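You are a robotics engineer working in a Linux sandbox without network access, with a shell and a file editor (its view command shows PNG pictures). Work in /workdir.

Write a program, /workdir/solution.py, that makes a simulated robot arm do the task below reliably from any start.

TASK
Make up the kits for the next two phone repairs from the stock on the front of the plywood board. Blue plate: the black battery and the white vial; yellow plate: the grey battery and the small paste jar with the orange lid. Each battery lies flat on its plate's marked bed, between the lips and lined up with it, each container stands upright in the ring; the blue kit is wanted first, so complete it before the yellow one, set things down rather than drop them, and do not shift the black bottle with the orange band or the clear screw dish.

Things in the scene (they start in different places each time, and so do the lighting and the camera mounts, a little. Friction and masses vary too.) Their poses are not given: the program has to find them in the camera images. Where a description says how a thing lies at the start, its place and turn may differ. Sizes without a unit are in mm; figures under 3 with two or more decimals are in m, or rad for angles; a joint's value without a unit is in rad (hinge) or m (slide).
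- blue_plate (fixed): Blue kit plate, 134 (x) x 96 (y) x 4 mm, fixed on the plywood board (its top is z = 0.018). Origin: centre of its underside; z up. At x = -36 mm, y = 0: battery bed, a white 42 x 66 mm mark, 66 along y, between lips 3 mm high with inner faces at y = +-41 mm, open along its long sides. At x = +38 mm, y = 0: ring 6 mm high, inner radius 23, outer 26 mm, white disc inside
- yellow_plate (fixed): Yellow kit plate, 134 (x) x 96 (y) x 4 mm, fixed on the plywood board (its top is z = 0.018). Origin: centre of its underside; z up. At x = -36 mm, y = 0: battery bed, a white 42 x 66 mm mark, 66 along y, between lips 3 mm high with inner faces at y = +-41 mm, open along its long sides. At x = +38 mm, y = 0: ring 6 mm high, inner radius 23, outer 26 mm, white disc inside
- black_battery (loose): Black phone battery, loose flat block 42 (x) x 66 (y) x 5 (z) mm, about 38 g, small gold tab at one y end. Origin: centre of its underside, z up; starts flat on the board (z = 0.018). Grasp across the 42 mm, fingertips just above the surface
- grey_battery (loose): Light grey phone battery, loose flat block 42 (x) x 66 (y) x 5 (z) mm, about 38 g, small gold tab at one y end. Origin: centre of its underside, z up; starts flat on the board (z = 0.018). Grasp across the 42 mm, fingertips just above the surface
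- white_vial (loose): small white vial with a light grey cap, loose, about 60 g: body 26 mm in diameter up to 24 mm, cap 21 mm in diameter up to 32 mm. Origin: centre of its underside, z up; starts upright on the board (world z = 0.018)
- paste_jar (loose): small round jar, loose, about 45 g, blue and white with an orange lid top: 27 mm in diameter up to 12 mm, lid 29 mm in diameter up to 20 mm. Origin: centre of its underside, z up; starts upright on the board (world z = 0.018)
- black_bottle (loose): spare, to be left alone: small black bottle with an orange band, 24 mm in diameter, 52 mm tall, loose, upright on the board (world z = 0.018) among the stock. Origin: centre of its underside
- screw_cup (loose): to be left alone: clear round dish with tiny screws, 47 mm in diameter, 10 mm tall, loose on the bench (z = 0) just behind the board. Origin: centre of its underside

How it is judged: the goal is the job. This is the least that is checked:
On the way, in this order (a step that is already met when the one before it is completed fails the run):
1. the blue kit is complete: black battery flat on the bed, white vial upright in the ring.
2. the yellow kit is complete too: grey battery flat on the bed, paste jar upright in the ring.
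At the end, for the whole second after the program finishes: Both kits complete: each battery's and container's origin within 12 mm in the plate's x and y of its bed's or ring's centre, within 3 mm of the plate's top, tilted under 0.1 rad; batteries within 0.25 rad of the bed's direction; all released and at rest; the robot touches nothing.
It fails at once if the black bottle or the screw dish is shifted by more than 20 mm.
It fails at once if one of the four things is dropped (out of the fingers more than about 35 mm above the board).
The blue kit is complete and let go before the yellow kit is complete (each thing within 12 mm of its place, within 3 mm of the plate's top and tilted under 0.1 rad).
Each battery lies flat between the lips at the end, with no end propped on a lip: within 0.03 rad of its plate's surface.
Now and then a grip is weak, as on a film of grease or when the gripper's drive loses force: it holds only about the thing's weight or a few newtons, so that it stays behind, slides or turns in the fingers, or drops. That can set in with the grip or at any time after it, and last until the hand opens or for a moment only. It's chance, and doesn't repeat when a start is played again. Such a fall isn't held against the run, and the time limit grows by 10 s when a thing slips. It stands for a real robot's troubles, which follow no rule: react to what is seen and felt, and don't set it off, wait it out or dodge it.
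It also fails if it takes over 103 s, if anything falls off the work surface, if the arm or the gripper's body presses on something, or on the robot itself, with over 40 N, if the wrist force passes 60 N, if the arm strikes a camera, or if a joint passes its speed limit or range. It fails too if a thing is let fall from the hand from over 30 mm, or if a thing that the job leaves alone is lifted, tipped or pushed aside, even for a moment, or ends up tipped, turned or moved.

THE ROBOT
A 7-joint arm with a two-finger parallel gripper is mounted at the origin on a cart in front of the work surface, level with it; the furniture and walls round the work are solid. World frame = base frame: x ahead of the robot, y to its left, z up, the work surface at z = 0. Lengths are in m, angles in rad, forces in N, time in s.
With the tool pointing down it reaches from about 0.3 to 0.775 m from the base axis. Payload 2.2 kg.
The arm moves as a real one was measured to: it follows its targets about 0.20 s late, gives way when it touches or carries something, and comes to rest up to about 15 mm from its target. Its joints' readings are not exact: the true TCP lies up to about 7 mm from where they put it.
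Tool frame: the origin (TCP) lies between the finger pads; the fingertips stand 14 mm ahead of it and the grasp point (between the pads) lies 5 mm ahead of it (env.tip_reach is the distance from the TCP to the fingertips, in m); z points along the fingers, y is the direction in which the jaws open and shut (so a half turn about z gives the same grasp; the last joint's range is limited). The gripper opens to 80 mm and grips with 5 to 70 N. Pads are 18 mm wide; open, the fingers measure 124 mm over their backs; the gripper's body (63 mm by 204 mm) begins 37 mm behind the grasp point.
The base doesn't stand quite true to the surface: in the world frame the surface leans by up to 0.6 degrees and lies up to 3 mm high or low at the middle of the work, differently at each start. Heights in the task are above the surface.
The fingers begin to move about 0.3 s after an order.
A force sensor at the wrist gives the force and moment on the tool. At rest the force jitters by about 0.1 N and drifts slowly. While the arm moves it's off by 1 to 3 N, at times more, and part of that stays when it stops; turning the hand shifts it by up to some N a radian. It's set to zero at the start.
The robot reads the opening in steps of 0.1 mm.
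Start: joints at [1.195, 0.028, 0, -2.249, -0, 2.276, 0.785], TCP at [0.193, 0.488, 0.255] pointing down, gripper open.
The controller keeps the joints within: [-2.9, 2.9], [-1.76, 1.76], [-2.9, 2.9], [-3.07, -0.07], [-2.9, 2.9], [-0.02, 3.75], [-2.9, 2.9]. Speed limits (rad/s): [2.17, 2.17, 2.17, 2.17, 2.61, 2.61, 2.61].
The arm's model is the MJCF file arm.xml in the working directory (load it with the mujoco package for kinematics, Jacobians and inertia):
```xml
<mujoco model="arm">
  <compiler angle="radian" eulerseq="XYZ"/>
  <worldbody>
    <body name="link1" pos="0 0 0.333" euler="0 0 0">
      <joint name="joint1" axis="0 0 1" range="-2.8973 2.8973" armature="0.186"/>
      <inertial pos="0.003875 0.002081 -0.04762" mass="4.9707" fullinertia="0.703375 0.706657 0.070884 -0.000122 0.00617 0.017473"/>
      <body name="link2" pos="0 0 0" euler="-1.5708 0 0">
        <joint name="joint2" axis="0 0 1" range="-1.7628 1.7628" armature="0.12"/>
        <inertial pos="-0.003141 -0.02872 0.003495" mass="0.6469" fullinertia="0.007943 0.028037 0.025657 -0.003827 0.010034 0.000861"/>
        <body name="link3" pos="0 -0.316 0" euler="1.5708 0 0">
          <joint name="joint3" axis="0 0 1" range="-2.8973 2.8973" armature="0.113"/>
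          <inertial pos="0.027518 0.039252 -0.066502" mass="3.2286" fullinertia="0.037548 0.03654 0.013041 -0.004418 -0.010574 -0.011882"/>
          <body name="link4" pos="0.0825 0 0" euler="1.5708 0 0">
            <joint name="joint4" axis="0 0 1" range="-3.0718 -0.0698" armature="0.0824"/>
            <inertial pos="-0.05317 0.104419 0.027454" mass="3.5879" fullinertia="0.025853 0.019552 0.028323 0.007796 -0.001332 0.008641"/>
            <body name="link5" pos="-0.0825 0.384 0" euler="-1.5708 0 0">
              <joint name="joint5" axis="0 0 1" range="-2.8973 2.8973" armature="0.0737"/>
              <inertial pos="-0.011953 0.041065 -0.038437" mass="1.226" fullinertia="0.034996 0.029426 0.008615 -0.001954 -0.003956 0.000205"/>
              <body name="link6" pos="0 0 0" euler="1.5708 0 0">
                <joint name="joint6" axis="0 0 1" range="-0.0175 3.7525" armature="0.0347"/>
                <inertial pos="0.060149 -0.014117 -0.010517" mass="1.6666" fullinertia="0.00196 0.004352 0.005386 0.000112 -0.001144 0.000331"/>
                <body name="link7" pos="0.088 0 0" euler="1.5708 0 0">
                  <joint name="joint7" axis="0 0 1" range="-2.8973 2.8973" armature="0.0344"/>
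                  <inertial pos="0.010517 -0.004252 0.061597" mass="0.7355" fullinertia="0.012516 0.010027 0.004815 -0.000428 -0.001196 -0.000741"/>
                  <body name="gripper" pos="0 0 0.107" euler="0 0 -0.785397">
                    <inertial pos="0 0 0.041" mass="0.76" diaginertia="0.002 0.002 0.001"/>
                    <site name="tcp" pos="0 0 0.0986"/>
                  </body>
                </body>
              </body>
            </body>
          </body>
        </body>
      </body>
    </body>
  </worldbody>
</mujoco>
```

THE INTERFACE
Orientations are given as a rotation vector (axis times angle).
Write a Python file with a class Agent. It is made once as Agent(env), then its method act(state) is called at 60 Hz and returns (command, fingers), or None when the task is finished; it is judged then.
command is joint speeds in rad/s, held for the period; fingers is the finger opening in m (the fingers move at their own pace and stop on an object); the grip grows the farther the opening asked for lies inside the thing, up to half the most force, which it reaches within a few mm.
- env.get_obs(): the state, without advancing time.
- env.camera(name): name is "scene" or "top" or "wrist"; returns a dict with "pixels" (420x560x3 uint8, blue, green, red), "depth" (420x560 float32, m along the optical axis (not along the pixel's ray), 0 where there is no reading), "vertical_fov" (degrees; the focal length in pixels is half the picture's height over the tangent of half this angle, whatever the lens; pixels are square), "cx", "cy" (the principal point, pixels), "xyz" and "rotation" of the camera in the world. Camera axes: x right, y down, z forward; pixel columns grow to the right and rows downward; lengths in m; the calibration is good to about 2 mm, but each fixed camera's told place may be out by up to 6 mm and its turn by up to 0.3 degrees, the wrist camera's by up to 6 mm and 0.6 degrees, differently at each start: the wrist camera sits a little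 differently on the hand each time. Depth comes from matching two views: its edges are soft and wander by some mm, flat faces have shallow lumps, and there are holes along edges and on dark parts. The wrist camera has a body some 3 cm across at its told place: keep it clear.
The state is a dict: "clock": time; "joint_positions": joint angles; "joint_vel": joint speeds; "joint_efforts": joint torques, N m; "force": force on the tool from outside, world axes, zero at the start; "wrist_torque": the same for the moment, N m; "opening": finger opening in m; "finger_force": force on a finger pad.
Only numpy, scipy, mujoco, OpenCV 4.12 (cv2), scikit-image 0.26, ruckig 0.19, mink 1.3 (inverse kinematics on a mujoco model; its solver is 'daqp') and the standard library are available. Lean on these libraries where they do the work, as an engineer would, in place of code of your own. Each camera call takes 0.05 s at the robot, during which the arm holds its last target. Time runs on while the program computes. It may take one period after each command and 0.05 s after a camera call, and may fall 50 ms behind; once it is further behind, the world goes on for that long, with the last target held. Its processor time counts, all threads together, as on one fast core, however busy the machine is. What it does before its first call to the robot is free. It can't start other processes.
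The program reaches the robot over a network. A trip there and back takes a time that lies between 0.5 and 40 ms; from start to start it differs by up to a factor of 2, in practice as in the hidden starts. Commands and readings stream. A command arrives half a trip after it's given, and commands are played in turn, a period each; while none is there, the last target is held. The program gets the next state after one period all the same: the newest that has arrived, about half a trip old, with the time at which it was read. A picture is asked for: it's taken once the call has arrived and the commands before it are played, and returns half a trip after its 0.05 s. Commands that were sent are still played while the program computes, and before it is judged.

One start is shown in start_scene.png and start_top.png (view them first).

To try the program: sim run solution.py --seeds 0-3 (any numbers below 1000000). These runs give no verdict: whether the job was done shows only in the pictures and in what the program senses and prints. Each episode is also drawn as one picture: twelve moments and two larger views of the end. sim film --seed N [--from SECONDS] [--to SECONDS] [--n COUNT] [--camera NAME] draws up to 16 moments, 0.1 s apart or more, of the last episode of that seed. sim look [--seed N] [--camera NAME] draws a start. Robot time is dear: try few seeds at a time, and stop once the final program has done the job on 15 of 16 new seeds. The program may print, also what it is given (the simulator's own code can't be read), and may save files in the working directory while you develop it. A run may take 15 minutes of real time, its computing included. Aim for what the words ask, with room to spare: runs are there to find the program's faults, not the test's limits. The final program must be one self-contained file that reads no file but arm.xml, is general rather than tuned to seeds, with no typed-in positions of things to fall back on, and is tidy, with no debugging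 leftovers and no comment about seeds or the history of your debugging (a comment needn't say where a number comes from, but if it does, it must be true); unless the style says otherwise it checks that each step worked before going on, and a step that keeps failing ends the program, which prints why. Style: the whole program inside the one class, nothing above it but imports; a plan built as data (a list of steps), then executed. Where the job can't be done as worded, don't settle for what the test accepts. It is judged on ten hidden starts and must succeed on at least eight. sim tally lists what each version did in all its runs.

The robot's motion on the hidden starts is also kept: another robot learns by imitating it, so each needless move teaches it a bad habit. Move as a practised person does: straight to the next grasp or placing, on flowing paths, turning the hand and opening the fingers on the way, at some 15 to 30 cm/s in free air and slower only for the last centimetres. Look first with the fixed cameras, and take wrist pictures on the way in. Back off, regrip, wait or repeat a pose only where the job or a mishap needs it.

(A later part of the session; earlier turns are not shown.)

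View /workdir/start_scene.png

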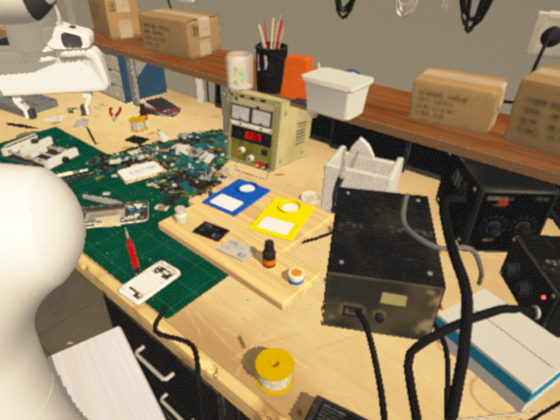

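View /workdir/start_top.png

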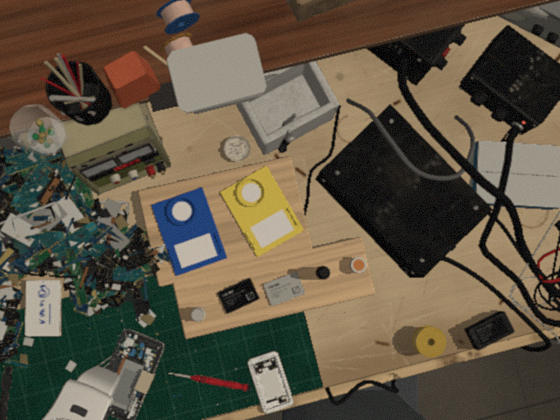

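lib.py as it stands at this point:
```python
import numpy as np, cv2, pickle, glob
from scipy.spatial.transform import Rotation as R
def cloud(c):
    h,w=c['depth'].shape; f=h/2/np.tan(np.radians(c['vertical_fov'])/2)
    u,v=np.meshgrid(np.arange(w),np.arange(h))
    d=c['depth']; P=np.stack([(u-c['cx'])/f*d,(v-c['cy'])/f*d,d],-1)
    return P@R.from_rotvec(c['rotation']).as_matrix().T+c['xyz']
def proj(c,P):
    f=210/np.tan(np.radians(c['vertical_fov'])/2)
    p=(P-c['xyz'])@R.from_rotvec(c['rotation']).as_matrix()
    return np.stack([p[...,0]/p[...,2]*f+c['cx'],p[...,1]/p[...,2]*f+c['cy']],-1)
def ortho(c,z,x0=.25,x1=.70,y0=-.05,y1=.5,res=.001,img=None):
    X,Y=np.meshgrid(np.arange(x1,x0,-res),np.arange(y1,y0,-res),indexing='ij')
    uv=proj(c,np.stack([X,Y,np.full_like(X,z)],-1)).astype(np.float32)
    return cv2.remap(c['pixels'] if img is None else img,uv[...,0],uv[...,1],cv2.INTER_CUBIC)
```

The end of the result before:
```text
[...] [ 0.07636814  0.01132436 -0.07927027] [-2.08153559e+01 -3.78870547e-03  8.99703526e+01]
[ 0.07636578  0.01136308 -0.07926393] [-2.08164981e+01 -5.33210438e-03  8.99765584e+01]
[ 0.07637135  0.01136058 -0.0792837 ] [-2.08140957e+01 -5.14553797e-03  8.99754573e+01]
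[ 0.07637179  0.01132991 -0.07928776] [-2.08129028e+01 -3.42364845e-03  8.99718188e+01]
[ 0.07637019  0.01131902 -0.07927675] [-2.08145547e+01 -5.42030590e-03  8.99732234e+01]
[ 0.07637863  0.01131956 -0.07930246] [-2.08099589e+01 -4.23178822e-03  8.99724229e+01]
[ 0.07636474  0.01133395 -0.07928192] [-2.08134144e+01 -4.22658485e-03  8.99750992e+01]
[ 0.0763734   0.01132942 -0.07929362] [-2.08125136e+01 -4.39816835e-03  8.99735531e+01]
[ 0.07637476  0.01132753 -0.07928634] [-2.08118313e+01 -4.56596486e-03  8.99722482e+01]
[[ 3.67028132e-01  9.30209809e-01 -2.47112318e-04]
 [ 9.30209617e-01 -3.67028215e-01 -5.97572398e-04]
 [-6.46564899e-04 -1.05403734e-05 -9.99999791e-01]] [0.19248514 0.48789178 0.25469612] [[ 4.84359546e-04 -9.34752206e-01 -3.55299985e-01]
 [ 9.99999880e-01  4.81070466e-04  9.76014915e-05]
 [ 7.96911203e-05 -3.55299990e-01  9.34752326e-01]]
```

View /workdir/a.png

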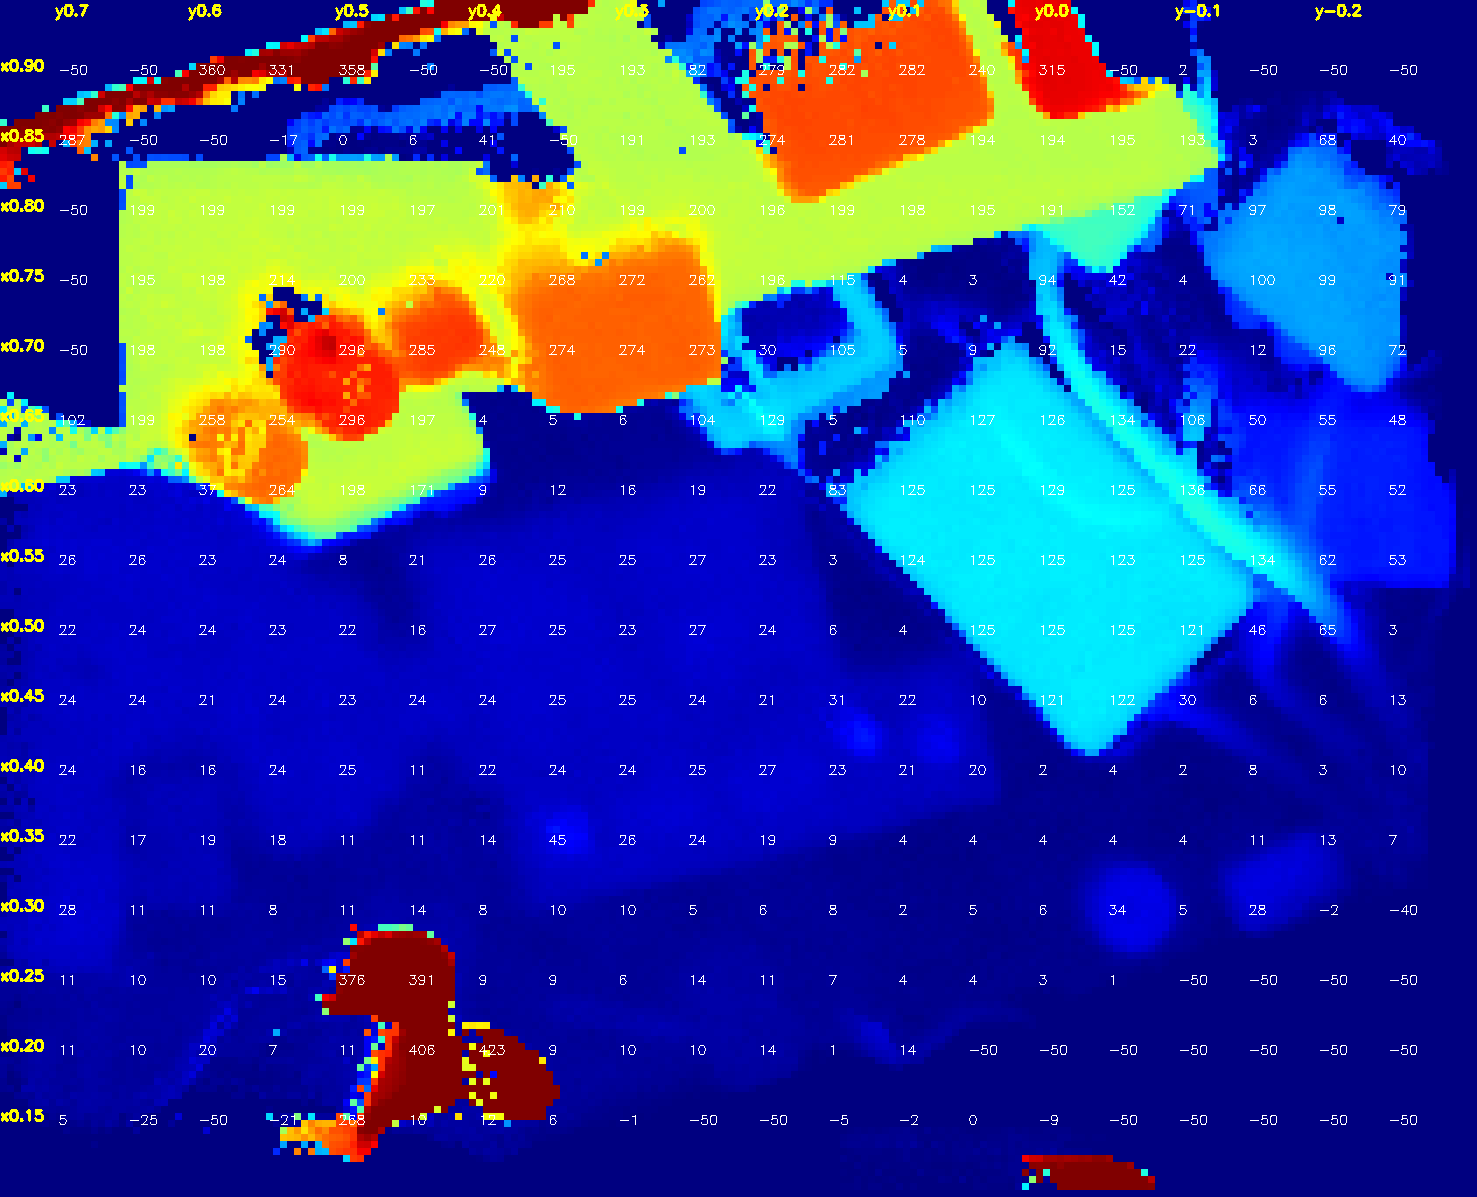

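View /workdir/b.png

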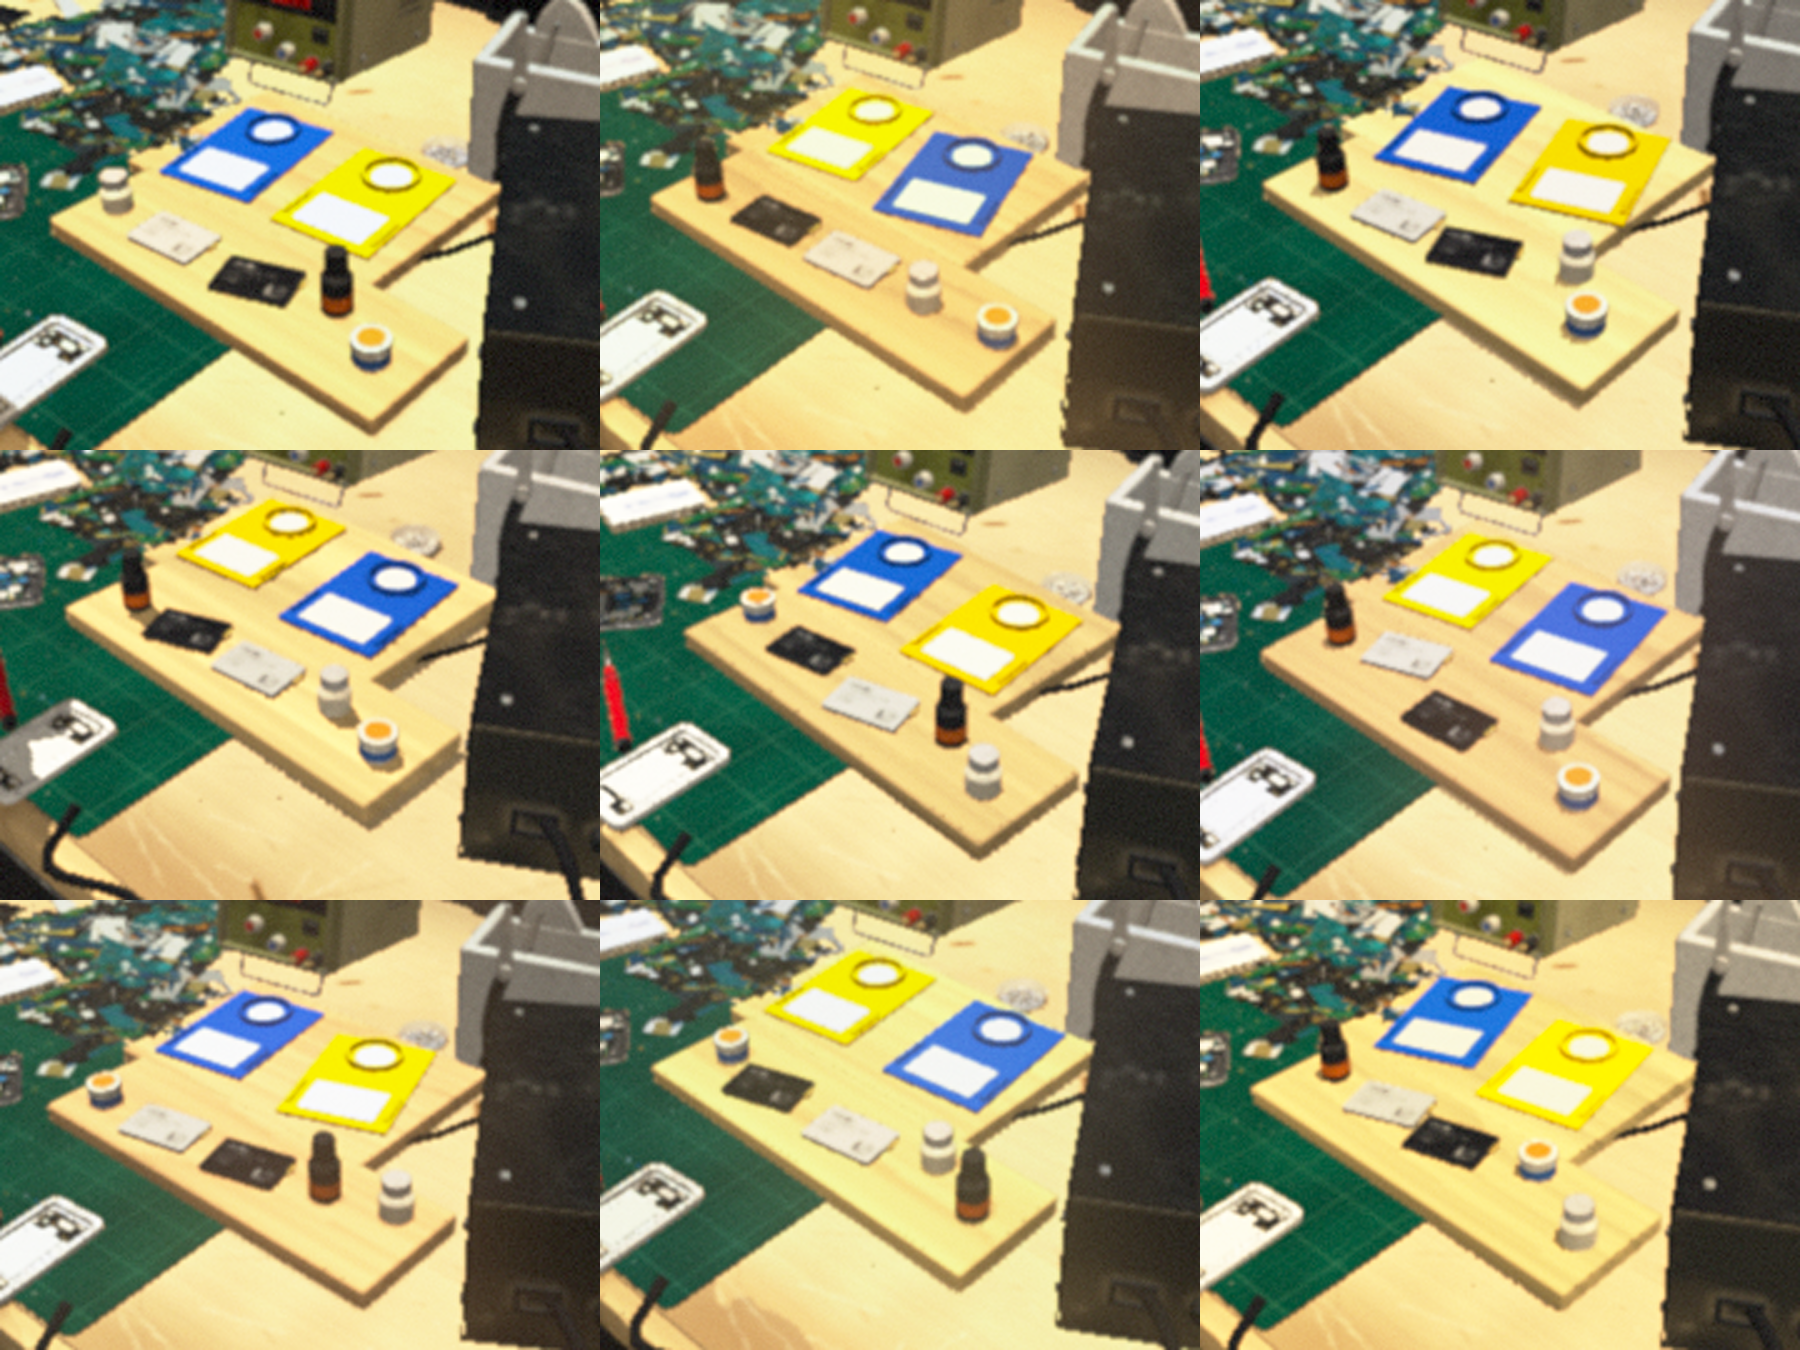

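```bash
cd /workdir; cat > probe2.py <<'E'
import numpy as np, pickle, mujoco
from scipy.spatial.transform import Rotation as R
class Agent:
    def __init__(s, env):
        s.env=env; s.m=mujoco.MjModel.from_xml_path('arm.xml'); s.d=mujoco.MjData(s.m); s.g=None; s.log=[]; s.pics=[]; s.f=.08
    def fk(s,q):
        s.d.qpos[:]=q; mujoco.mj_kinematics(s.m,s.d); mujoco.mj_comPos(s.m,s.d)
        return s.d.site_xpos[0].copy(), s.d.site_xmat[0].reshape(3,3).copy()
    def ik(s,p):
        c,n=np.cos(p[3]),np.sin(p[3]); Rd=np.array([[c,n,0],[n,-c,0],[0,0,-1]]); q=s.q.copy()
        for i in range(3):
            x,Rm=s.fk(q); J=np.zeros((6,7)); mujoco.mj_jacSite(s.m,s.d,J[:3],J[3:],0)
            e=np.r_[p[:3]-x,R.from_matrix(Rd@Rm.T).as_rotvec(),-q[2]]
            q+=np.linalg.solve(np.vstack([J,np.eye(7)[2]]),e)
        return q
    def step(s,p):
        q=s.ik(p); v=(q-s.q)*60; s.q=q; s.p=p
        s.log.append((s.st,q,p,s.fk(s.st['joint_positions'])))
        yield v,s.f
    def move(s,p,T,w=0,shots=()):
        a=s.p; p=np.array(p,float); n=int(T*60)
        for i in range(1,n+1):
            u=i/n; u=u**3*(10-15*u+6*u*u)
            if i in shots: s.shot()
            yield from s.step(a+(p-a)*u)
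        for i in range(int(w*60)): yield from s.step(p)
    def shot(s): s.pics.append((s.env.camera('wrist'),s.st))
    def run(s):
        s.q=s.st['joint_positions'].copy(); x,Rm=s.fk(s.q); s.p=np.r_[x,np.arctan2(Rm[1,0],Rm[0,0])]
        top=s.env.camera('top'); s.shot()
        yield from s.move([.39,.25,.16,1.9],1.6,1,shots=(50,70,85)); s.shot()
        yield from s.move([.39,.25,.09,1.9],.8,1,shots=(25,)); s.shot()
        yield from s.move([.47,.27,.09,1.9],.8,1); s.shot()
        yield from s.move([.474,.27,.09,1.9],.3,.7)
        yield from s.move([.47,.274,.09,1.9],.3,.7)
        s.f=.04
        yield from s.move([.47,.274,.09,1.9],.1,1); s.shot()
        s.f=0
        yield from s.move([.43,.27,.06,1.9],.8,.6); s.shot()
        f0=s.st['force'][2]
        while s.st['force'][2]-f0<10 and s.p[2]>0.0:
            yield from s.step(s.p-[0,0,.02/60,0])
        yield from s.move(s.p,.1,.6)
        yield from s.move(s.p+[0,0,.015,0],1.5,.3)
        pickle.dump((s.log,s.pics,top),open('data/p%d.pk'%(top['xyz'][0]*1e6),'wb'))
    def act(s,st):
        s.st=st
        if s.g is None: s.g=s.run()
        return next(s.g,None)
E
sim run probe2.py --seeds 0-1; ls data pics
python - <<'E'
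from lib import *
for f in sorted(glob.glob('data/*.pk')):
    log,pics,top=pickle.load(open(f,'rb'))
    print(f)
    for i,(st,q,p,(x,Rm)) in enumerate(log):
        if i%10==0: print(i,'%.3f'%st['clock'],np.round(p[:3]*1e3,1),np.round((x-p[:3])*1e3,1),np.round((st['joint_positions']-q)*1e3,1),np.round(st['force'],1),round(st['opening'],4),round(st['finger_force'],1))
    rows=[]
    for c,st in pics:
        z=cloud(c)[...,2]; zz=cv2.applyColorMap(np.clip((z-.0)/.06*255,0,255).astype(np.uint8),cv2.COLORMAP_JET); zz[c['depth']==0]=0
        rows.append(np.vstack([c['pixels'],zz]))
    cv2.imwrite('a.png',np.vstack([np.hstack(rows[2:6]),np.hstack(rows[6:10])]))
    break
E
```

View /workdir/a.png

```text
seed 0: ran (17.23 s, 0.07 s of it while the program computed)
  peaks (forces smoothed over 0.04 s; joint_speed as a share of its limit): {'wrist_N': 13.19, 'joint_speed': 0.57}
seed 1: ran (17.47 s, 0.07 s of it while the program computed)
  peaks (forces smoothed over 0.04 s; joint_speed as a share of its limit): {'wrist_N': 11.79, 'joint_speed': 0.57}
seed 0 drawn, picture: /workdir/pics/film_12_0.png
seed 1 drawn, picture: /workdir/pics/film_12_1.png
2 run
data:
c400255.pkl
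c403644.pkl
c406858.pkl
c407228.pkl
c411253.pkl
c417632.pkl
c418378.pkl
c433517.pkl
p423847.pk
p434597.pk
s0_76587.pkl
s1_76778.pkl

pics:
film_12_0.png
film_12_1.png
data/p423847.pk
0 0.000 [192.5 487.9 254.7] [-0.  0.  0.] [-0.1  0.3  0.1  0.5  0.  -0.9  0. ] [0. 0. 0.] 0.0805 0.0
10 0.317 [195.  484.9 253.5] [-2.5  3.   1.2] [ 6.4  3.6  0.1  8.2  0.  -5.2 15.3] [-0.  -0.1 -0. ] 0.0805 0.0
20 0.483 [207.  470.4 247.8] [-14.3  16.7   6.3] [ 37.7  18.7   0.1  42.3   0.  -25.8  89.8] [-0.2  0.1  0.1] 0.0804 0.0
30 0.650 [230.9 441.6 236.3] [-31.6  37.9  12.5] [ 8.780e+01  4.260e+01  1.000e-01  9.330e+01  0.000e+00 -6.360e+01
  2.013e+02] [-1.3  1.8  0.5] 0.08 0.0
40 0.817 [264.6 401.  220.1] [-43.8  57.8  16.9] [135.4  56.3  -0.7 126.7   0.  -90.5 302.5] [-2.7  0.7  0.8] 0.08 0.0
50 1.067 [302.8 355.  201.8] [-27.8  45.1  11. ] [110.5  37.   -6.5  87.5   0.  -73.5 246.2] [-0.6  2.5 -0.1] 0.08 0.0
60 1.233 [339.  311.4 184.5] [-34.5  51.2  15.2] [139.1   9.8  -9.7  69.4  -0.  -83.2 316.4] [-0.3  0.7 -0.2] 0.08 0.0
70 1.475 [367.3 277.3 170.9] [-24.5  32.4  12.8] [ 97.7 -20.3  -9.7  22.4   0.  -57.9 210. ] [-0.2  0.3  0.4] 0.08 0.0
80 1.642 [384.1 257.1 162.8] [-19.   21.1  12.3] [ 71.2 -33.2  -9.8   3.5   0.  -49.9 172.7] [ 0.4 -0.5  1.5] 0.08 0.0
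90 1.892 [389.7 250.3 160.1] [-6.6  3.9  5.3] [ 24.8 -17.9  -9.8  -1.4   0.  -27.9  64. ] [ 0.9 -0.6 -0.1] 0.08 0.0
100 2.058 [390. 250. 160.] [-3.2 -1.   2.1] [ 11.8  -9.6  -9.8  -1.5   0.  -20.2  30.5] [-0.2 -0.  -0.2] 0.08 0.0
110 2.225 [390. 250. 160.] [-2.7 -1.6  1.5] [ 10.3  -7.8  -9.7  -1.5   0.  -18.2  20.8] [-0.8  0.3 -0.1] 0.08 0.0
120 2.392 [390. 250. 160.] [-2.7 -1.5  1.5] [ 10.2  -7.8  -9.8  -1.5   0.  -17.9  18.8] [-0.5  0.1 -0.5] 0.08 0.0
130 2.558 [390. 250. 160.] [-2.7 -1.5  1.5] [ 10.3  -7.8  -9.8  -1.5   0.  -17.9  18.3] [-0.6  0.2 -0.1] 0.08 0.0
140 2.725 [390. 250. 160.] [-2.7 -1.5  1.5] [ 10.3  -7.7  -9.7  -1.5   0.  -17.8  18.2] [-0.7  0.2 -0.5] 0.08 0.0
150 2.892 [390. 250. 160.] [-2.7 -1.5  1.5] [ 10.2  -7.8  -9.7  -1.5  -0.  -17.9  18.2] [-0.6 -0.  -0.3] 0.08 0.0
160 3.142 [390.  250.  159.3] [-2.7 -1.5  2.2] [ 10.2  -9.4  -9.7  -1.3  -0.  -19.7  18.2] [-0.5  0.2 -0.2] 0.08 0.0
170 3.308 [390.  250.  147.4] [-2.6 -1.5 14.1] [ 10.2 -39.   -9.7   1.4   0.  -51.6  18.2] [-0.5 -0.  -0.2] 0.08 0.0
180 3.475 [390.  250.  122.3] [-1.8 -1.  35. ] [  10.2  -93.3   -9.7    2.2    0.  -102.6   18.2] [-0.5  0.3  0.6] 0.08 0.0
190 3.717 [390.  250.   98.9] [-2.5 -1.6 32.8] [ 10.2 -94.3  -9.7  -7.4   0.  -95.3  18.2] [-0.9 -0.3  0. ] 0.08 0.0
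200 3.883 [390.  250.   90.2] [-2.7 -1.8 21.7] [ 10.2 -65.9  -9.7 -10.   -0.  -64.3  18.2] [ 0.2 -0.1 -0.3] 0.08 0.0
210 4.050 [390. 250.  90.] [-4.2 -2.9  4.9] [ 10.2 -22.   -9.8 -10.    0.  -24.7  18.2] [-0.4 -0.1 -0.6] 0.08 0.0
220 4.217 [390. 250.  90.] [-4.9 -3.3 -0.4] [ 10.3  -8.2  -9.7 -10.    0.  -12.6  18.2] [-0.2 -0.  -0.2] 0.08 0.0
230 4.383 [390. 250.  90.] [-4.4 -3.  -0.1] [ 10.2  -8.2  -9.7  -9.2   0.  -11.9  18.2] [-0.6  0.  -0.2] 0.08 0.0
240 4.550 [390. 250.  90.] [-4.2 -2.9  0.1] [ 10.2  -8.2  -9.7  -8.7   0.  -11.9  18.2] [-0.4  0.1 -0. ] 0.08 0.0
250 4.717 [390. 250.  90.] [-4.2 -2.9  0.1] [ 10.2  -8.2  -9.7  -8.7  -0.  -11.9  18.2] [-0.5  0.1 -0.2] 0.08 0.0
260 4.883 [390. 250.  90.] [-4.2 -2.9  0.1] [ 10.2  -8.2  -9.7  -8.7   0.  -11.9  18.2] [-0.6  0.1 -0.1] 0.08 0.0
270 5.125 [392.  250.5  90. ] [-6.2 -3.4  0.1] [ 11.6 -11.9  -9.7 -15.1   0.   -9.3  19.6] [-0.7 -0.  -0.2] 0.08 0.0
280 5.292 [409.3 254.8  90. ] [-22.9  -7.3   0.5] [ 23.4 -45.   -9.6 -70.4   0.   14.3  31.1] [-0.7 -0.5 -0.3] 0.08 0.0
290 5.458 [439.3 262.3  90. ] [-43.6 -11.4   3.6] [  37.3  -95.    -9.6 -149.2    0.    57.    43.9] [-2.  -0.5  0.3] 0.08 0.0
300 5.625 [463.4 268.3  90. ] [-44.  -11.8   6.8] [  34.6 -108.    -9.6 -165.2    0.    72.7   41.4] [-1.5  0.3  0.2] 0.08 0.0
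310 5.792 [470. 270.  90.] [-22.9  -7.9   7.5] [ 19.3 -70.1  -9.6 -99.3   0.   47.2  27.6] [ 0.4 -1.   0.9] 0.08 0.0
320 5.958 [470. 270.  90.] [-6.9 -4.5  4.2] [  9.6 -30.   -9.7 -41.9   0.   27.6  18.8] [0.6 0.2 0.1] 0.08 0.0
330 6.125 [470. 270.  90.] [-3.6 -2.9  0.8] [  9.  -13.5  -9.4 -25.4   0.   24.2  17.9] [-0.5  0.3 -0.3] 0.08 0.0
340 6.292 [470. 270.  90.] [-3.4 -2.5  0.1] [  8.9 -11.   -9.  -23.1   0.   23.5  17.9] [-0.7 -0.3 -0. ] 0.08 0.0
350 6.458 [470. 270.  90.] [-3.2 -2.4  0.2] [  9.  -10.9  -8.9 -22.5   0.   23.   17.9] [-0.5 -0.1 -0.2] 0.08 0.0
360 6.625 [470. 270.  90.] [-3.2 -2.3  0.3] [  8.9 -10.9  -8.9 -22.4   0.   22.9  17.9] [-0.6  0.  -0. ] 0.08 0.0
370 6.792 [470. 270.  90.] [-3.2 -2.3  0.3] [  8.9 -10.9  -8.9 -22.4  -0.   22.9  17.9] [-0.4  0.1 -0.1] 0.08 0.0
380 7.042 [472. 270.  90.] [-5.2 -2.4  0.3] [ 10.8 -14.5  -9.  -28.6   0.   25.6  19.8] [-0.5  0.2 -0. ] 0.08 0.0
390 7.208 [474. 270.  90.] [-6.7 -2.1  0.6] [ 12.6 -17.8  -8.9 -33.2   0.   26.9  21.3] [-0.7  0.1 -0. ] 0.08 0.0
400 7.375 [474. 270.  90.] [-4.9 -1.5  1.3] [ 11.8 -15.9  -8.9 -27.2   0.   23.4  20.2] [-0.   0.  -0.1] 0.08 0.0
410 7.542 [474. 270.  90.] [-4.1 -1.5  1.2] [ 11.1 -14.2  -8.9 -24.6  -0.   22.4  19.6] [-0.2  0.3 -0.1] 0.08 0.0
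420 7.708 [474. 270.  90.] [-4.1 -1.5  0.9] [ 11.  -13.4  -8.9 -24.2   0.   22.4  19.5] [-0.4  0.  -0.1] 0.08 0.0
430 7.875 [474. 270.  90.] [-4.1 -1.5  0.9] [ 11.  -13.3  -8.9 -24.1   0.   22.4  19.5] [-0.3  0.2 -0.3] 0.08 0.0
440 8.042 [472. 272.  90.] [-2.  -3.5  0.9] [  6.  -11.7  -8.9 -21.3   0.   21.3  14.5] [-0.5  0.2 -0.2] 0.08 0.0
450 8.208 [470. 274.  90.] [-0.2 -5.2  0.9] [  1.  -10.3  -8.2 -18.7  -0.   20.1   9.5] [-0.6  0.1  0.1] 0.08 0.0
460 8.375 [470. 274.  90.] [-1.3 -3.3  0.9] [  1.  -10.2  -4.6 -18.7   0.   20.    9.5] [-0.5 -0.3 -0.2] 0.08 0.0
470 8.542 [470. 274.  90.] [-1.6 -2.8  0.9] [  1.  -10.3  -3.5 -18.7   0.   20.    9.5] [-0.4 -0.1  0.1] 0.08 0.0
480 8.708 [470. 274.  90.] [-1.6 -2.8  0.9] [  1.  -10.3  -3.6 -18.7   0.   20.    9.5] [-0.4 -0.2  0. ] 0.08 0.0
490 8.875 [470. 274.  90.] [-1.6 -2.8  0.9] [  1.  -10.3  -3.6 -18.7   0.   20.1   9.5] [-0.5 -0.3 -0.1] 0.08 0.0
500 9.042 [470. 274.  90.] [-1.6 -2.8  0.9] [  1.  -10.2  -3.6 -18.7   0.   20.    9.5] [-0.5 -0.1  0.1] 0.08 0.0
510 9.208 [470. 274.  90.] [-1.7 -2.8  0.9] [  1.  -10.2  -3.5 -18.7   0.   20.    9.5] [-0.6 -0.2 -0. ] 0.08 0.0
520 9.375 [470. 274.  90.] [-1.6 -2.8  0.9] [  1.  -10.3  -3.6 -18.7  -0.   20.    9.5] [-0.3 -0.   0.1] 0.0699 0.0
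530 9.542 [470. 274.  90.] [-1.6 -2.8  0.9] [  1.  -10.3  -3.6 -18.7   0.   20.    9.4] [-0.5 -0.1 -0. ] 0.0536 0.0
540 9.708 [470. 274.  90.] [-1.7 -2.8  0.9] [  1.  -10.2  -3.5 -18.7   0.   20.    9.4] [-0.4 -0.  -0.1] 0.0408 0.0
550 9.875 [470. 274.  90.] [-1.6 -2.8  0.9] [  1.  -10.3  -3.6 -18.7   0.   20.    9.5] [-0.5 -0.  -0. ] 0.04 0.0
560 10.125 [469.9 274.   89.9] [-1.6 -2.8  0.9] [  0.9 -10.2  -3.6 -18.5   0.   19.8   9.4] [-0.5 -0.  -0.1] 0.04 0.0
570 10.292 [464.9 273.5  86.2] [ 3.4 -2.3  4.7] [-2.9 -9.9 -3.5 -3.2  0.   4.8  5.6] [-0.4 -0.3  0. ] 0.04 0.0
580 10.458 [451.6 272.2  76.2] [15.9 -0.8 13.3] [-13.6  -8.   -2.6  36.2   0.  -35.4  -5.1] [0.  0.1 0.1] 0.0383 0.0
590 10.625 [437.2 270.7  65.4] [21.9 -0.6 17. ] [-22.5  -6.4  -0.1  61.7   0.  -74.  -17.2] [ 0.6 -0.6  0.5] 0.0234 0.0
600 10.792 [430.4 270.   60.3] [14.8 -1.2 10.5] [-17.9  -3.3   0.7  44.7   0.  -60.4 -22.6] [-2.1 -1.3  0.2] 0.0068 0.0
610 10.958 [430. 270.  60.] [ 4.  -2.2  2. ] [ -8.6   0.9   0.8  16.8   0.  -31.1 -18.4] [-0.3 -0.  -0.9] 0.0004 0.0
620 11.125 [430. 270.  60.] [ 1.2 -2.6  0.1] [ -6.3   1.2   0.7   8.5   0.  -22.2 -17. ] [-0.6 -0.3 -0.3] 0.0004 0.0
630 11.292 [430. 270.  60.] [ 1.4 -2.4  0.2] [ -6.3   1.2   0.7   8.5   0.  -21.  -17. ] [-0.6 -0.2 -0.3] 0.0004 0.0
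640 11.458 [430. 270.  60.] [ 1.4 -2.4  0.2] [ -6.3   1.2   0.7   8.5   0.  -20.8 -17. ] [-0.3 -0.2 -0.2] 0.0004 0.0
650 11.700 [430. 270.  57.] [ 1.4 -2.4  3.2] [ -6.4  -6.8   0.7   6.8   0.1 -27.  -17. ] [-0.6 -0.1 -0.4] 0.0004 0.0
660 11.867 [430.  270.   53.7] [ 1.4 -2.4  6.4] [ -6.3 -15.3   0.7   4.5   0.  -32.4 -17. ] [-0.9 -0.2  0. ] 0.0004 0.0
670 12.033 [430.  270.   50.3] [ 1.2 -2.6  7.7] [ -6.3 -19.6   0.7   2.1   0.  -33.8 -16.9] [-0.5 -0.5 -0.3] 0.0004 0.0
680 12.200 [430. 270.  47.] [ 0.6 -2.9  7.5] [ -6.3 -20.3   0.7   0.    0.  -32.7 -16.9] [-0.3 -0.3  0.3] 0.0004 0.0
690 12.367 [430.  270.   43.7] [ 0.1 -3.2  7.2] [ -6.3 -20.9   0.8  -2.2  -0.  -31.2 -16.9] [-0.5  0.3 -0.2] 0.0004 0.0
700 12.533 [430.  270.   40.3] [-0.5 -3.6  7.2] [ -6.3 -22.    0.8  -4.5   0.  -30.  -17. ] [-0.4  0.7  0.3] 0.0004 0.0
710 12.700 [430. 270.  37.] [-1.  -3.9  7.3] [ -6.3 -23.5   0.7  -7.    0.  -29.  -16.9] [-0.5 -0.3 -0. ] 0.0004 0.0
720 12.867 [430.  270.   33.7] [-1.5 -4.2  7.4] [ -6.4 -24.9   0.7  -9.5   0.  -28.  -16.9] [-0.6 -0.1  0.1] 0.0004 0.0
730 13.033 [430.  270.   30.3] [-1.3 -4.1  9.8] [ -6.4 -31.3   0.8 -12.1   0.  -29.6 -16.9] [-1.  -0.5  3.3] 0.0004 1.5
740 13.200 [430. 270.  27.] [-1.1 -4.  12.7] [ -6.3 -39.1   0.7 -14.8   0.  -32.8 -17. ] [-0.9 -0.8  5.2] 0.0004 2.4
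750 13.367 [430.  270.   24.3] [-1.6 -4.3 12.4] [ -6.4 -39.3   0.8 -17.2   0.  -29.7 -16.9] [-6.9 -3.4 11.2] 0.0004 5.5
760 13.533 [430.  270.   24.3] [-1.6 -4.3 12.4] [ -6.3 -39.5   0.7 -17.3   0.  -29.7 -16.9] [-4.5 -2.2  9.2] 0.0004 4.6
770 13.700 [430.  270.   24.3] [-1.6 -4.3 12.4] [ -6.4 -39.5   0.8 -17.3   0.  -29.7 -16.8] [-4.5 -2.2  9.2] 0.0004 4.6
780 13.867 [430.  270.   24.3] [-1.6 -4.3 12.4] [ -6.3 -39.5   0.7 -17.3   0.  -29.7 -16.8] [-4.6 -2.3  9.3] 0.0004 4.6
790 14.033 [430.  270.   24.3] [-1.6 -4.3 12.4] [ -6.3 -39.5   0.7 -17.3   0.  -29.7 -16.9] [-4.6 -2.1  9.3] 0.0004 4.6
800 14.200 [430.  270.   24.5] [-1.6 -4.3 12.3] [ -6.3 -39.    0.7 -17.1   0.  -29.4 -16.8] [-4.4 -2.1  9.2] 0.0004 4.6
810 14.367 [430.  270.   25.5] [-1.6 -4.3 11.3] [ -6.4 -36.3   0.8 -16.4   0.  -27.5 -16.8] [-4.7 -2.2  9.3] 0.0004 4.6
820 14.533 [430.  270.   27.5] [-1.6 -4.3  9.3] [ -6.3 -30.7   0.7 -14.7   0.  -23.6 -16.9] [-4.4 -2.2  9.4] 0.0004 4.6
830 14.700 [430.  270.   30.3] [-1.6 -4.3  6.5] [ -6.3 -23.    0.7 -12.5   0.  -18.1 -16.8] [-4.5 -2.4  9.5] 0.0004 4.6
840 14.867 [430.  270.   33.4] [-1.6 -4.3  3.4] [ -6.4 -14.5   0.7 -10.    0.  -12.  -16.8] [-4.6 -2.   8.3] 0.0004 4.2
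850 15.033 [430.  270.   36.2] [-1.5 -4.2  0.7] [ -6.3  -6.9   0.8  -7.9   0.   -6.4 -16.9] [-4.1 -2.1  6.6] 0.0004 3.3
860 15.200 [430.  270.   38.2] [-1.5 -4.2 -1.3] [ -6.3  -1.5   0.7  -6.5   0.   -2.4 -16.8] [-4.1 -2.   5.1] 0.0004 2.5
870 15.367 [430.  270.   39.2] [-1.5 -4.2 -2.3] [ -6.3   1.1   0.7  -5.7   0.   -0.4 -16.9] [-3.9 -1.6  3.9] 0.0004 2.0
880 15.533 [430.  270.   39.3] [-1.5 -4.2 -2.4] [ -6.3   1.5   0.8  -5.6   0.   -0.1 -16.8] [-3.7 -1.7  3.6] 0.0004 1.8
890 15.700 [430.  270.   39.3] [-1.5 -4.2 -2.4] [ -6.4   1.5   0.7  -5.6   0.   -0.1 -16.9] [-3.8 -1.7  3.7] 0.0004 1.8
```

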